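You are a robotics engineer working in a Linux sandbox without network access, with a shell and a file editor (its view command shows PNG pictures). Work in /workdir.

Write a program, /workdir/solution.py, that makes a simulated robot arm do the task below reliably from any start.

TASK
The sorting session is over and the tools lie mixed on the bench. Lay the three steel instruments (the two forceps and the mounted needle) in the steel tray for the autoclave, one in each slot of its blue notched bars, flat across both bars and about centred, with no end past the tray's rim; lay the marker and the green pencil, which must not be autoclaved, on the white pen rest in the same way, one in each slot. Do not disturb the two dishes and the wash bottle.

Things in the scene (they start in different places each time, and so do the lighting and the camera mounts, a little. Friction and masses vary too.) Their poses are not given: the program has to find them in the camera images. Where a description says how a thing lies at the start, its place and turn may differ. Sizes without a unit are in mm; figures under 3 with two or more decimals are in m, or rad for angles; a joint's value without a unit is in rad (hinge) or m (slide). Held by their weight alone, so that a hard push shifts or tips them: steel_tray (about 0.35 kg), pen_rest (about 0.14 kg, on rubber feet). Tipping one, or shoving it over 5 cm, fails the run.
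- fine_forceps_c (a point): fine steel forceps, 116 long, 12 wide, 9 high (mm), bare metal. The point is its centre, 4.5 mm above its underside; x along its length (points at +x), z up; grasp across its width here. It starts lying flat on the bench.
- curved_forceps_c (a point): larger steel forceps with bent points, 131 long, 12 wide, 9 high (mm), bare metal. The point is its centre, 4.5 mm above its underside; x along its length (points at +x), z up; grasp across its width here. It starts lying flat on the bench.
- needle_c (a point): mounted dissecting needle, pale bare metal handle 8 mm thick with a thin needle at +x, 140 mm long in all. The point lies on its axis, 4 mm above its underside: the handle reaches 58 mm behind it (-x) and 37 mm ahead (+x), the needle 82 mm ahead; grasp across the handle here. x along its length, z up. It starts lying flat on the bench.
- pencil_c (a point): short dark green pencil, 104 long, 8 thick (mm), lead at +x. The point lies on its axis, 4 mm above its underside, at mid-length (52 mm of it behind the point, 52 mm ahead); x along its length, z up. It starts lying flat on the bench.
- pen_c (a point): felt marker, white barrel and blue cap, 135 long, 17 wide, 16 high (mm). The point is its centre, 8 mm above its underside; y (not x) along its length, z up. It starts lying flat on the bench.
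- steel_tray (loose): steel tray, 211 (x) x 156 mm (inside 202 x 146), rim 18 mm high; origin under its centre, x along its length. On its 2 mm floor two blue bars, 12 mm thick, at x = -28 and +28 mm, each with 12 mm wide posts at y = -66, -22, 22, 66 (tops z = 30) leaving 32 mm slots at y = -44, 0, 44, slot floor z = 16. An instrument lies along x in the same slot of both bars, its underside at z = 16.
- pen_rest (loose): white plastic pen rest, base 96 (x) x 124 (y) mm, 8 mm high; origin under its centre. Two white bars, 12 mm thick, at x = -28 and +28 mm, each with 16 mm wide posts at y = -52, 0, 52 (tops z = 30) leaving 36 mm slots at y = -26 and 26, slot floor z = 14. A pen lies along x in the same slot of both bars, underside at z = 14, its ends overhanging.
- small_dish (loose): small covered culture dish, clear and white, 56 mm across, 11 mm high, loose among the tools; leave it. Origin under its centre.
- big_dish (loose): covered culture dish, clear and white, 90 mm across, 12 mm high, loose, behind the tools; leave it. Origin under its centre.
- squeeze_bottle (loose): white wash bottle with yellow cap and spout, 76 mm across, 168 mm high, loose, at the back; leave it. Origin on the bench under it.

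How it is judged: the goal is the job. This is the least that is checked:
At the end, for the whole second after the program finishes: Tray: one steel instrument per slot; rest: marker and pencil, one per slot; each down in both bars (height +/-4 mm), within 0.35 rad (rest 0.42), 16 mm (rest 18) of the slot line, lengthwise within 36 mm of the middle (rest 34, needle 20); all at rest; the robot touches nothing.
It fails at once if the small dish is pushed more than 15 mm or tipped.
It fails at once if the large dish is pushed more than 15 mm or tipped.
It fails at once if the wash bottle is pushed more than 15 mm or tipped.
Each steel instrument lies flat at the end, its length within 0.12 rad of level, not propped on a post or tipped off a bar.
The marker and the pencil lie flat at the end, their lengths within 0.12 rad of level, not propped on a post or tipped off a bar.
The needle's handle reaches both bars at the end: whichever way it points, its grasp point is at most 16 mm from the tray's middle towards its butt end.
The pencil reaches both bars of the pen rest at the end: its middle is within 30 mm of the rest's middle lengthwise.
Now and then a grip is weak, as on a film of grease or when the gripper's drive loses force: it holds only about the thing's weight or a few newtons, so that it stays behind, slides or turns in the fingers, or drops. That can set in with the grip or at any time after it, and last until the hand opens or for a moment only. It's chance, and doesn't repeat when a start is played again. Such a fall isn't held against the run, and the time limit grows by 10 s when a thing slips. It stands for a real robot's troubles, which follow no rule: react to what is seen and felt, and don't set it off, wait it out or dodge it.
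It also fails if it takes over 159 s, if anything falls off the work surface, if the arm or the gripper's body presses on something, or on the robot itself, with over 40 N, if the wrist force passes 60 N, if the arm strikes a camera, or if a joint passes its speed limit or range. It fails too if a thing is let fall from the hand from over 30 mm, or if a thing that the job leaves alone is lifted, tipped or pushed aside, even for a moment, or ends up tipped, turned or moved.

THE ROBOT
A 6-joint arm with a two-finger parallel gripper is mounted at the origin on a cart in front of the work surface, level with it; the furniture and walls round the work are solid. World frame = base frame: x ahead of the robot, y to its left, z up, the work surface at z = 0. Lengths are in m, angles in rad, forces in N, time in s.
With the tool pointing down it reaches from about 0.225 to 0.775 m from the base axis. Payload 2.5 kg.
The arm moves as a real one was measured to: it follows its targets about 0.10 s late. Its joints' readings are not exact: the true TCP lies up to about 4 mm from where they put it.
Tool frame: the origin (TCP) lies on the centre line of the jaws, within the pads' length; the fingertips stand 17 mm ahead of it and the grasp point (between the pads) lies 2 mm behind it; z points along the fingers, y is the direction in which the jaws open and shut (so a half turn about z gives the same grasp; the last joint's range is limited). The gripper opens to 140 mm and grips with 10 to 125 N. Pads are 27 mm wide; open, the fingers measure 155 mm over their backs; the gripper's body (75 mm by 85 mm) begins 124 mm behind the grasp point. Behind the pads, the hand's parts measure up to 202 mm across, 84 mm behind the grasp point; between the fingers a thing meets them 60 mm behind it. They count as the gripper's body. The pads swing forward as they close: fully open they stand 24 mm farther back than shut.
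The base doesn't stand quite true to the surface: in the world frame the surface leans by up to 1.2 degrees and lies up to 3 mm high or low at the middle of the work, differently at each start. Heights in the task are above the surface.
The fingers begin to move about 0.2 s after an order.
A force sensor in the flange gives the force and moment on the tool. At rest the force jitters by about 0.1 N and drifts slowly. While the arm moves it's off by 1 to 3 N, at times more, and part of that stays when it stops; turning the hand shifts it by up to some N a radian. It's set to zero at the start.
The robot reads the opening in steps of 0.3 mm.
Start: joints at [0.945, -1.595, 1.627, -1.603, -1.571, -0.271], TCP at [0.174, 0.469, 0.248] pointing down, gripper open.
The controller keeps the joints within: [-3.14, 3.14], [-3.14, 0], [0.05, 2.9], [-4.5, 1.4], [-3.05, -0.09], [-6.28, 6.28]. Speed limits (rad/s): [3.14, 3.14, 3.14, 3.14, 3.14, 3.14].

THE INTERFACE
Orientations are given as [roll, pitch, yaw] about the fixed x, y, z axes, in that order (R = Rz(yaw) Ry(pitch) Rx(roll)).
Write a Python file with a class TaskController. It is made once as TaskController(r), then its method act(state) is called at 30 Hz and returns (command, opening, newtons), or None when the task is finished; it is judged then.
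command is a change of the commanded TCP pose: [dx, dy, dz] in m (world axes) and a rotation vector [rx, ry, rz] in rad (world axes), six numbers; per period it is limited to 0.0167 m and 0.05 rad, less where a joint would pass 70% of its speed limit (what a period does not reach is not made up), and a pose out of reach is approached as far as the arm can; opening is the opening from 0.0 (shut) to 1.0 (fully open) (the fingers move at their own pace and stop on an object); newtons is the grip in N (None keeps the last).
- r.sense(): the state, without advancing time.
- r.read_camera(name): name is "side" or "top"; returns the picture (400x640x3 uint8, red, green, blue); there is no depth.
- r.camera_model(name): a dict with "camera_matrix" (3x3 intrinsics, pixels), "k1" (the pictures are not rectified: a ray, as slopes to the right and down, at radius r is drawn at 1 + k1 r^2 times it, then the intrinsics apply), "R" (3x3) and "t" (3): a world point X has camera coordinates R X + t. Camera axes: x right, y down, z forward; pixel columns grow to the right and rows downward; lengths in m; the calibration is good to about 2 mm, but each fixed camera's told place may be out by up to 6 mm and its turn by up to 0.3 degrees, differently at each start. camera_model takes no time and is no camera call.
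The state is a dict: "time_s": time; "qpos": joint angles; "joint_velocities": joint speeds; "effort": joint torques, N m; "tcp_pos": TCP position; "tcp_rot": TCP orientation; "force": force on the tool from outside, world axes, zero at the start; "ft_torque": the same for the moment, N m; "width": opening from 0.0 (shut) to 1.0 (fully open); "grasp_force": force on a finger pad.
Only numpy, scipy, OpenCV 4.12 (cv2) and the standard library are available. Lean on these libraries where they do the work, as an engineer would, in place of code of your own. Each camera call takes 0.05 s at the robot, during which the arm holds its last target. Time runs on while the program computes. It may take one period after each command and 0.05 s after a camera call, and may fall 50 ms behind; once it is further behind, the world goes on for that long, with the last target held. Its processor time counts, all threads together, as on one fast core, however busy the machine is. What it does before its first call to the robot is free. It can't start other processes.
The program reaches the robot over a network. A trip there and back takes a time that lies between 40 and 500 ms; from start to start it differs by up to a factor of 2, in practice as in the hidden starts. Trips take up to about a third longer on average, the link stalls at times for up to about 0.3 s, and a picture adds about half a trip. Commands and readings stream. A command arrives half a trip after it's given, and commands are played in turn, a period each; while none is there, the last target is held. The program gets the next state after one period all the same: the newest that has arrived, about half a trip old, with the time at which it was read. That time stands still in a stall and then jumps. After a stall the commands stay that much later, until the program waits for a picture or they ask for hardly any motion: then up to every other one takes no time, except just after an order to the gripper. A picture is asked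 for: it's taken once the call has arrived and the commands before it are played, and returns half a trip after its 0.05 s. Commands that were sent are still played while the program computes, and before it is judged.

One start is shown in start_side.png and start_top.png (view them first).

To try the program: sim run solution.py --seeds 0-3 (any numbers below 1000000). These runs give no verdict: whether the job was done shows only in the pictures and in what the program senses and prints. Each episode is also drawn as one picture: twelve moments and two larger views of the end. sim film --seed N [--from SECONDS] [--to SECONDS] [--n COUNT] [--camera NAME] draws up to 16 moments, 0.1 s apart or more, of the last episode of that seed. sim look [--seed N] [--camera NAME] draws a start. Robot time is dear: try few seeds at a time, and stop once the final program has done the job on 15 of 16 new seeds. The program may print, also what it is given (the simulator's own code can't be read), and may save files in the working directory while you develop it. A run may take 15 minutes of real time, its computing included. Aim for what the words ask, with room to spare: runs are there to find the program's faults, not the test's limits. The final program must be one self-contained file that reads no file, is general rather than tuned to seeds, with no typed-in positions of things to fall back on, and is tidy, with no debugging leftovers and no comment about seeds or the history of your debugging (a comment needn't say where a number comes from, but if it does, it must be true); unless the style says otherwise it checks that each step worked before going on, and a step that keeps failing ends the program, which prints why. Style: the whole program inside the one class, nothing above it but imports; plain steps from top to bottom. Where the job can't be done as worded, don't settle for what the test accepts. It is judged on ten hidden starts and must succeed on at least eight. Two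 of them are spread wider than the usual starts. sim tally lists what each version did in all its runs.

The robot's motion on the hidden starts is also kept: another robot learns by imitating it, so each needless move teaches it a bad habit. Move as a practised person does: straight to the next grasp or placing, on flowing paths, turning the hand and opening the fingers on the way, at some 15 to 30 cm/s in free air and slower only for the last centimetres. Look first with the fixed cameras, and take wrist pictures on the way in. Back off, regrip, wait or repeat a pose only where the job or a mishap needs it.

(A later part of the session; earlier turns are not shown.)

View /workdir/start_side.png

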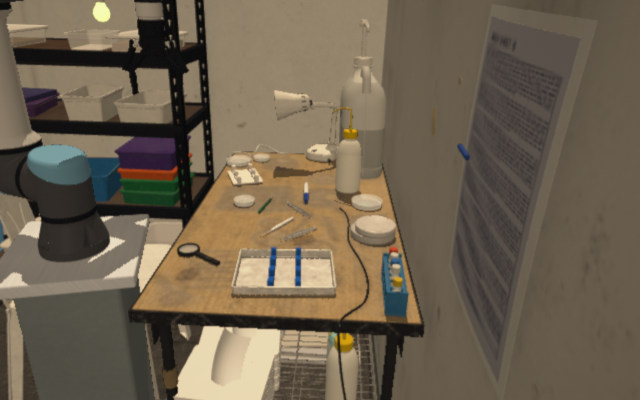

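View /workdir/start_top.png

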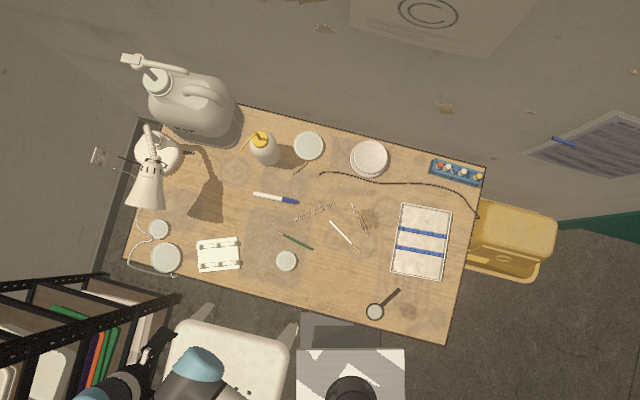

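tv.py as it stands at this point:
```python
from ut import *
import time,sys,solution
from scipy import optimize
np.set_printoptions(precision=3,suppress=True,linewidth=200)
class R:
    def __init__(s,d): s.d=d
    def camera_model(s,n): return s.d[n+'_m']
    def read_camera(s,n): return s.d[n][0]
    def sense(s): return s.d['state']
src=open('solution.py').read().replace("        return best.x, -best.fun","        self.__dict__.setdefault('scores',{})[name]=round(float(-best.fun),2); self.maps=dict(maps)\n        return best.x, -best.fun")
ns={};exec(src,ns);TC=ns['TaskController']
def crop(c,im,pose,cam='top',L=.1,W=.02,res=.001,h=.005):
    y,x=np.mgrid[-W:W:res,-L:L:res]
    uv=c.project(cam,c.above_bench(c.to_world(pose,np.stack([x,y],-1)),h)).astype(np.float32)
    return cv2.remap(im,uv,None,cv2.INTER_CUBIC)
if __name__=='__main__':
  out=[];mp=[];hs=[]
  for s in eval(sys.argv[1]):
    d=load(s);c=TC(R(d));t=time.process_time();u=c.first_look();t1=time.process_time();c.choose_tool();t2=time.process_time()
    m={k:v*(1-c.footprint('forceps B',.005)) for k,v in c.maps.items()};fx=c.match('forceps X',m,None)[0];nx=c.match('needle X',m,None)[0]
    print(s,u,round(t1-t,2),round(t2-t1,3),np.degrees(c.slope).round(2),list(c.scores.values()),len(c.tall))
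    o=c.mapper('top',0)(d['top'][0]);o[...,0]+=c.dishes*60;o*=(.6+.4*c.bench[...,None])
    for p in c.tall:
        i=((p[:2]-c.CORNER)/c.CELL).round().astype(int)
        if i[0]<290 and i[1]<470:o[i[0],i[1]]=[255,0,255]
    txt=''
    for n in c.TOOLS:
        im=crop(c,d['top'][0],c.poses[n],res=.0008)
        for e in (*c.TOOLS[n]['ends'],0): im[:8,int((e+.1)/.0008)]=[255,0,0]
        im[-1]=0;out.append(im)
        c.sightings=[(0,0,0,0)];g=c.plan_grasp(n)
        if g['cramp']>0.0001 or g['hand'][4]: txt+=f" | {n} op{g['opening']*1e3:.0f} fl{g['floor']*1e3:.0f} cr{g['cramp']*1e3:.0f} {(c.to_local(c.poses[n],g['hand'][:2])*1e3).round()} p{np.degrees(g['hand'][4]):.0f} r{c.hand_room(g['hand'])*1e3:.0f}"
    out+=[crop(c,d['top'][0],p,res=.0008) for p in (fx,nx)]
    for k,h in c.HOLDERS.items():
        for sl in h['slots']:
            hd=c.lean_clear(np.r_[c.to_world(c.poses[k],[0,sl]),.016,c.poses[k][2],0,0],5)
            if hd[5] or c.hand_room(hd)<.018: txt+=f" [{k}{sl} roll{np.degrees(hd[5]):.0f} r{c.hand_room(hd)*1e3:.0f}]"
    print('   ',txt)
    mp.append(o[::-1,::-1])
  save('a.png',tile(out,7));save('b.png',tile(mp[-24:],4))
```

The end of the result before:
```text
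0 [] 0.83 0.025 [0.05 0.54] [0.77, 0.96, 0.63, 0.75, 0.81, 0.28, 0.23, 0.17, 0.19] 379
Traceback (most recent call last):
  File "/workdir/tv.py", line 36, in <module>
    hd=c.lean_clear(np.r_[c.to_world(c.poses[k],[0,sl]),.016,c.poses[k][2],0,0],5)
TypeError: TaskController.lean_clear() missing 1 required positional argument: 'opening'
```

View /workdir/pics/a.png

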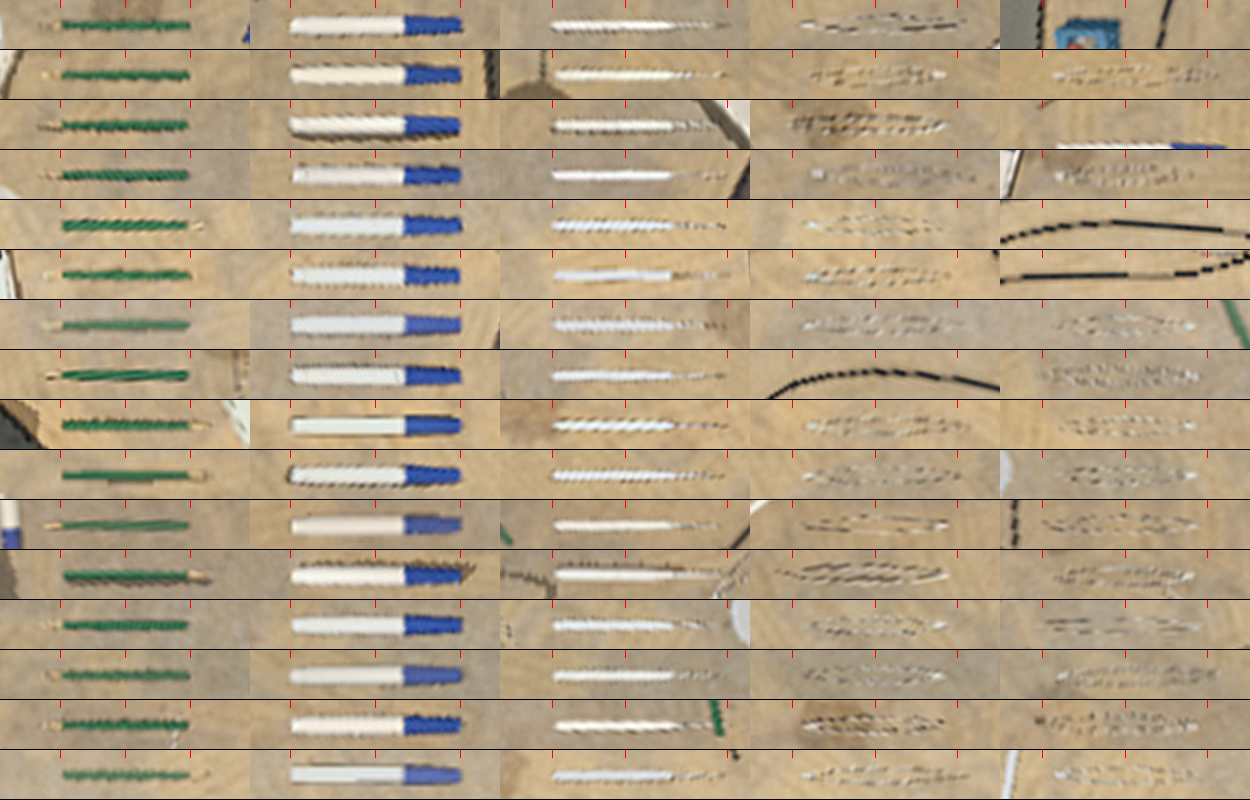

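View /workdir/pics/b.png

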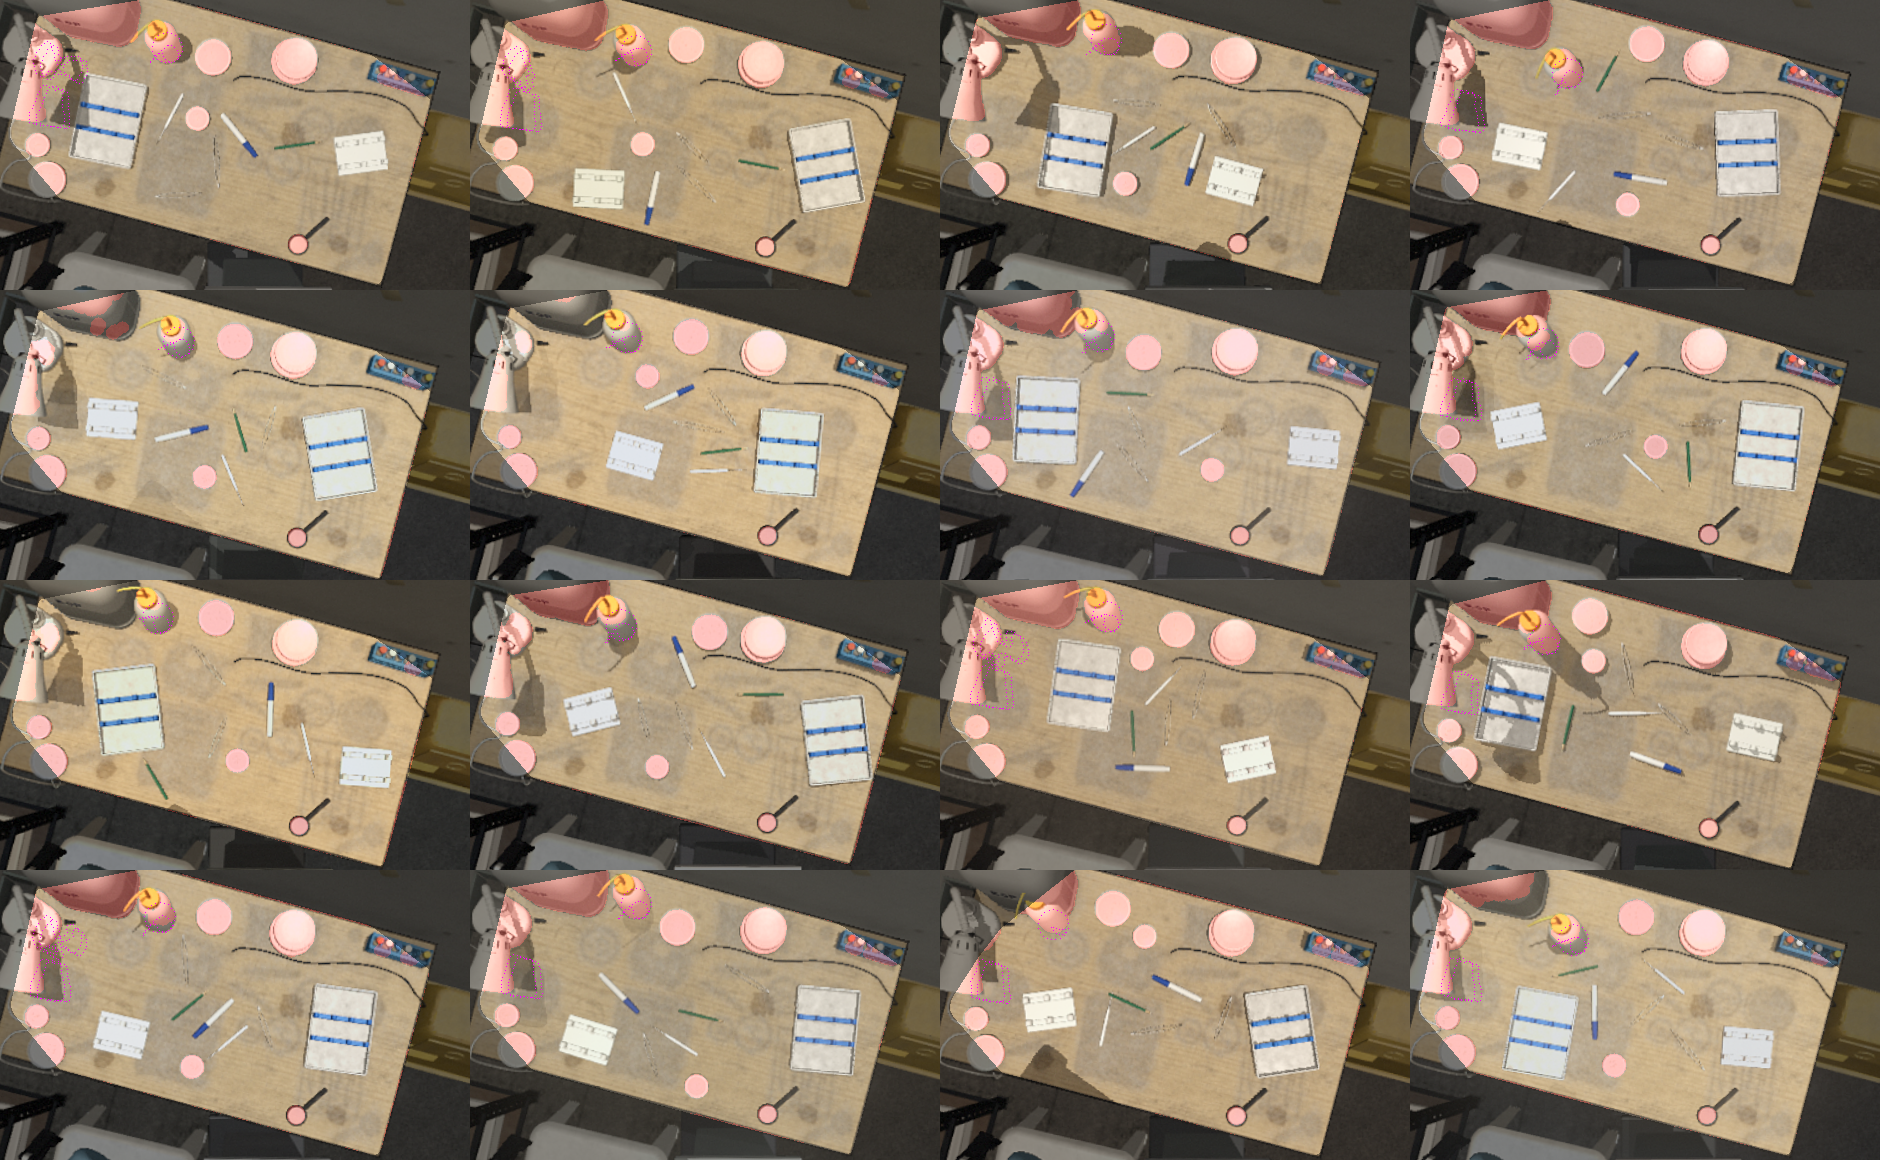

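```bash
cd /workdir; python3 - <<'E'
s=open('tv.py').read()
a=s.index("            hd=c.lean");b=s.index("    print('   ',txt)")
s=s[:a]+'''            an,lk=c.lean_clear(np.r_[c.to_world(c.poses[k],[0,sl]),.016,c.poses[k][2],0,0],5,.028)
            if an or lk: txt+=f" [{k}{sl} roll{np.degrees(an):.0f} lack{lk*1e3:.0f}]"
    if txt:'''+s[b+3:]
open('tv.py','w').write(s)
E
OMP_NUM_THREADS=1 python3 tv.py 'range(40)'
```

View /workdir/pics/a.png

```text
0 [] 0.89 0.026 [0.05 0.54] [0.77, 0.96, 0.63, 0.75, 0.81, 0.28, 0.23, 0.17, 0.19] 379
     [tray-0.044 roll-16 lack0]
1 [] 0.87 0.03 [-0.73 -0.13] [0.8, 0.96, 0.61, 0.74, 0.81, 0.35, 0.33, 0.09, 0.22] 446
     | needle op24 fl0 cr0 [0. 0.] p8 r32
2 [] 0.92 0.031 [0.45 0.87] [0.76, 0.96, 0.64, 0.77, 0.85, 0.34, 0.22, 0.16, 0.25] 307
3 [] 0.85 0.033 [ 1.19 -0.06] [0.78, 0.96, 0.65, 0.74, 0.79, 0.31, 0.27, 0.13, 0.2] 411
     | pencil op24 fl0 cr0 [0. 0.] p16 r24 [rest-0.026 roll-8 lack0]
4 [] 0.84 0.034 [-0.6  -0.07] [0.75, 0.94, 0.64, 0.72, 0.73, 0.32, 0.22, 0.12, 0.32] 366
     | forceps B op28 fl0 cr0 [0. 0.] p32 r21 [rest0.026 roll8 lack0]
5 [] 0.85 0.023 [0.36 1.09] [0.74, 0.96, 0.57, 0.68, 0.66, 0.35, 0.16, 0.12, 0.26] 344
6 [] 0.85 0.026 [-0.49 -0.06] [0.76, 0.96, 0.56, 0.72, 0.78, 0.35, 0.31, 0.08, 0.28] 359
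     | pencil op16 fl0 cr2 [0. 0.] p0 r58 [tray-0.044 roll-16 lack0]
7 [] 0.85 0.025 [0.65 0.65] [0.77, 0.96, 0.68, 0.73, 0.79, 0.36, 0.3, 0.1, 0.2] 387
     [rest0.026 roll8 lack0]
8 [] 0.85 0.026 [-0.29 -0.15] [0.78, 0.93, 0.62, 0.72, 0.75, 0.33, 0.32, 0.2, 0.27] 321
9 [] 0.88 0.025 [-0.72 -0.36] [0.76, 0.95, 0.64, 0.69, 0.74, 0.31, 0.3, 0.08, 0.24] 367
10 [] 0.86 0.027 [-0.9  0.2] [0.78, 0.96, 0.61, 0.7, 0.81, 0.33, 0.31, 0.08, 0.28] 444
11 [] 0.84 0.023 [ 0.69 -0.6 ] [0.79, 0.96, 0.63, 0.72, 0.87, 0.33, 0.31, 0.11, 0.4] 279
     [tray-0.044 roll-16 lack0]
12 [] 0.86 0.024 [ 1.01 -0.69] [0.77, 0.96, 0.62, 0.73, 0.78, 0.35, 0.33, 0.06, 0.21] 397
13 [] 0.91 0.027 [-0.58  0.16] [0.79, 0.96, 0.58, 0.73, 0.83, 0.33, 0.29, 0.07, 0.19] 386
14 [] 0.88 0.026 [ 0.91 -0.42] [0.81, 0.96, 0.62, 0.75, 0.74, 0.32, 0.32, 0.09, 0.2] 230
15 [] 0.87 0.039 [0.13 0.81] [0.76, 0.95, 0.53, 0.66, 0.76, 0.35, 0.35, 0.13, 0.23] 355
     | pencil op24 fl0 cr6 [16. -0.] p-32 r16 | needle op24 fl0 cr0 [0. 0.] p0 r165
16 [] 0.9 0.026 [ 0.15 -0.58] [0.78, 0.95, 0.64, 0.7, 0.74, 0.35, 0.34, 0.09, 0.22] 357
17 [] 0.87 0.026 [0.42 0.78] [0.79, 0.96, 0.58, 0.71, 0.76, 0.32, 0.31, 0.09, 0.24] 382
     [tray-0.044 roll-8 lack0]
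18 [] 0.88 0.028 [1.07 0.29] [0.8, 0.96, 0.63, 0.74, 0.85, 0.35, 0.34, 0.09, 0.2] 410
     | pencil op16 fl0 cr5 [-0.  2.] p0 r334
19 [] 0.85 0.025 [0.95 0.42] [0.77, 0.96, 0.61, 0.71, 0.83, 0.32, 0.31, 0.09, 0.21] 377
     | pencil op20 fl0 cr0 [0. 0.] p0 r48
20 [] 0.86 0.033 [ 0.69 -1.01] [0.57, 0.96, 0.66, 0.76, 0.82, 0.27, 0.22, 0.2, 0.5] 461
     | marker op33 fl0 cr0 [0. 0.] p16 r24 [rest0.026 roll8 lack0]
21 [] 0.87 0.024 [-1.09 -0.4 ] [0.75, 0.96, 0.63, 0.7, 0.78, 0.33, 0.29, 0.1, 0.23] 300
     [tray-0.044 roll-8 lack0]
22 [] 0.85 0.037 [-0.57 -0.4 ] [0.76, 0.95, 0.63, 0.71, 0.65, 0.29, 0.21, 0.18, 0.27] 322
     | forceps B op28 fl0 cr18 [0. 0.] p0 r0
23 [] 0.88 0.024 [ 0.35 -0.55] [0.79, 0.96, 0.61, 0.72, 0.85, 0.35, 0.31, 0.14, 0.45] 355
24 [] 0.89 0.025 [0.94 0.82] [0.73, 0.96, 0.63, 0.73, 0.71, 0.36, 0.36, 0.1, 0.25] 391
     [rest-0.026 roll-24 lack0]
25 [] 0.86 0.023 [-0.74 -0.32] [0.77, 0.96, 0.63, 0.71, 0.83, 0.31, 0.3, 0.09, 0.29] 407
     | needle op24 fl0 cr0 [0. 0.] p0 r274
26 [] 0.81 0.023 [ 0.17 -0.28] [0.79, 0.96, 0.63, 0.7, 0.76, 0.35, 0.29, 0.07, 0.23] 335
27 [] 0.82 0.026 [0.68 0.61] [0.79, 0.96, 0.64, 0.75, 0.76, 0.33, 0.31, 0.06, 0.21] 405
28 [] 0.78 0.03 [0.85 0.04] [0.78, 0.96, 0.63, 0.75, 0.8, 0.35, 0.33, 0.09, 0.33] 400
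     | forceps A op28 fl0 cr0 [0. 0.] p-16 r24
29 [] 0.81 0.023 [ 0.06 -1.13] [0.77, 0.96, 0.65, 0.76, 0.82, 0.33, 0.33, 0.08, 0.22] 341
30 [] 0.76 0.025 [ 0.8  -0.67] [0.78, 0.96, 0.62, 0.73, 0.8, 0.32, 0.31, 0.13, 0.37] 427
31 [] 0.79 0.025 [1.12 0.35] [0.78, 0.96, 0.63, 0.74, 0.7, 0.36, 0.3, 0.16, 0.36] 356
     [rest-0.026 roll-8 lack0]
32 [] 0.78 0.023 [0.61 0.01] [0.79, 0.96, 0.67, 0.72, 0.73, 0.33, 0.31, 0.06, 0.2] 319
33 [] 0.78 0.024 [-0.8  -0.26] [0.78, 0.96, 0.66, 0.73, 0.81, 0.33, 0.28, 0.15, 0.18] 417
34 [] 0.79 0.024 [-0.38  0.05] [0.78, 0.96, 0.62, 0.68, 0.77, 0.33, 0.25, 0.12, 0.22] 377
35 [] 0.81 0.024 [-0.16  0.28] [0.78, 0.96, 0.61, 0.7, 0.79, 0.34, 0.31, 0.12, 0.32] 366
36 [] 0.83 0.024 [-0.76 -0.33] [0.78, 0.95, 0.59, 0.69, 0.78, 0.29, 0.28, 0.09, 0.2] 358
37 [] 0.81 0.023 [ 0.23 -1.36] [0.77, 0.94, 0.66, 0.75, 0.76, 0.34, 0.33, 0.11, 0.22] 323
     [rest-0.026 roll-16 lack0]
38 [] 0.8 0.024 [ 0.75 -0.62] [0.78, 0.96, 0.62, 0.71, 0.76, 0.35, 0.34, 0.11, 0.22] 301
39 [] 0.83 0.027 [0.74 0.73] [0.78, 0.93, 0.63, 0.69, 0.77, 0.31, 0.25, 0.06, 0.18] 379
```

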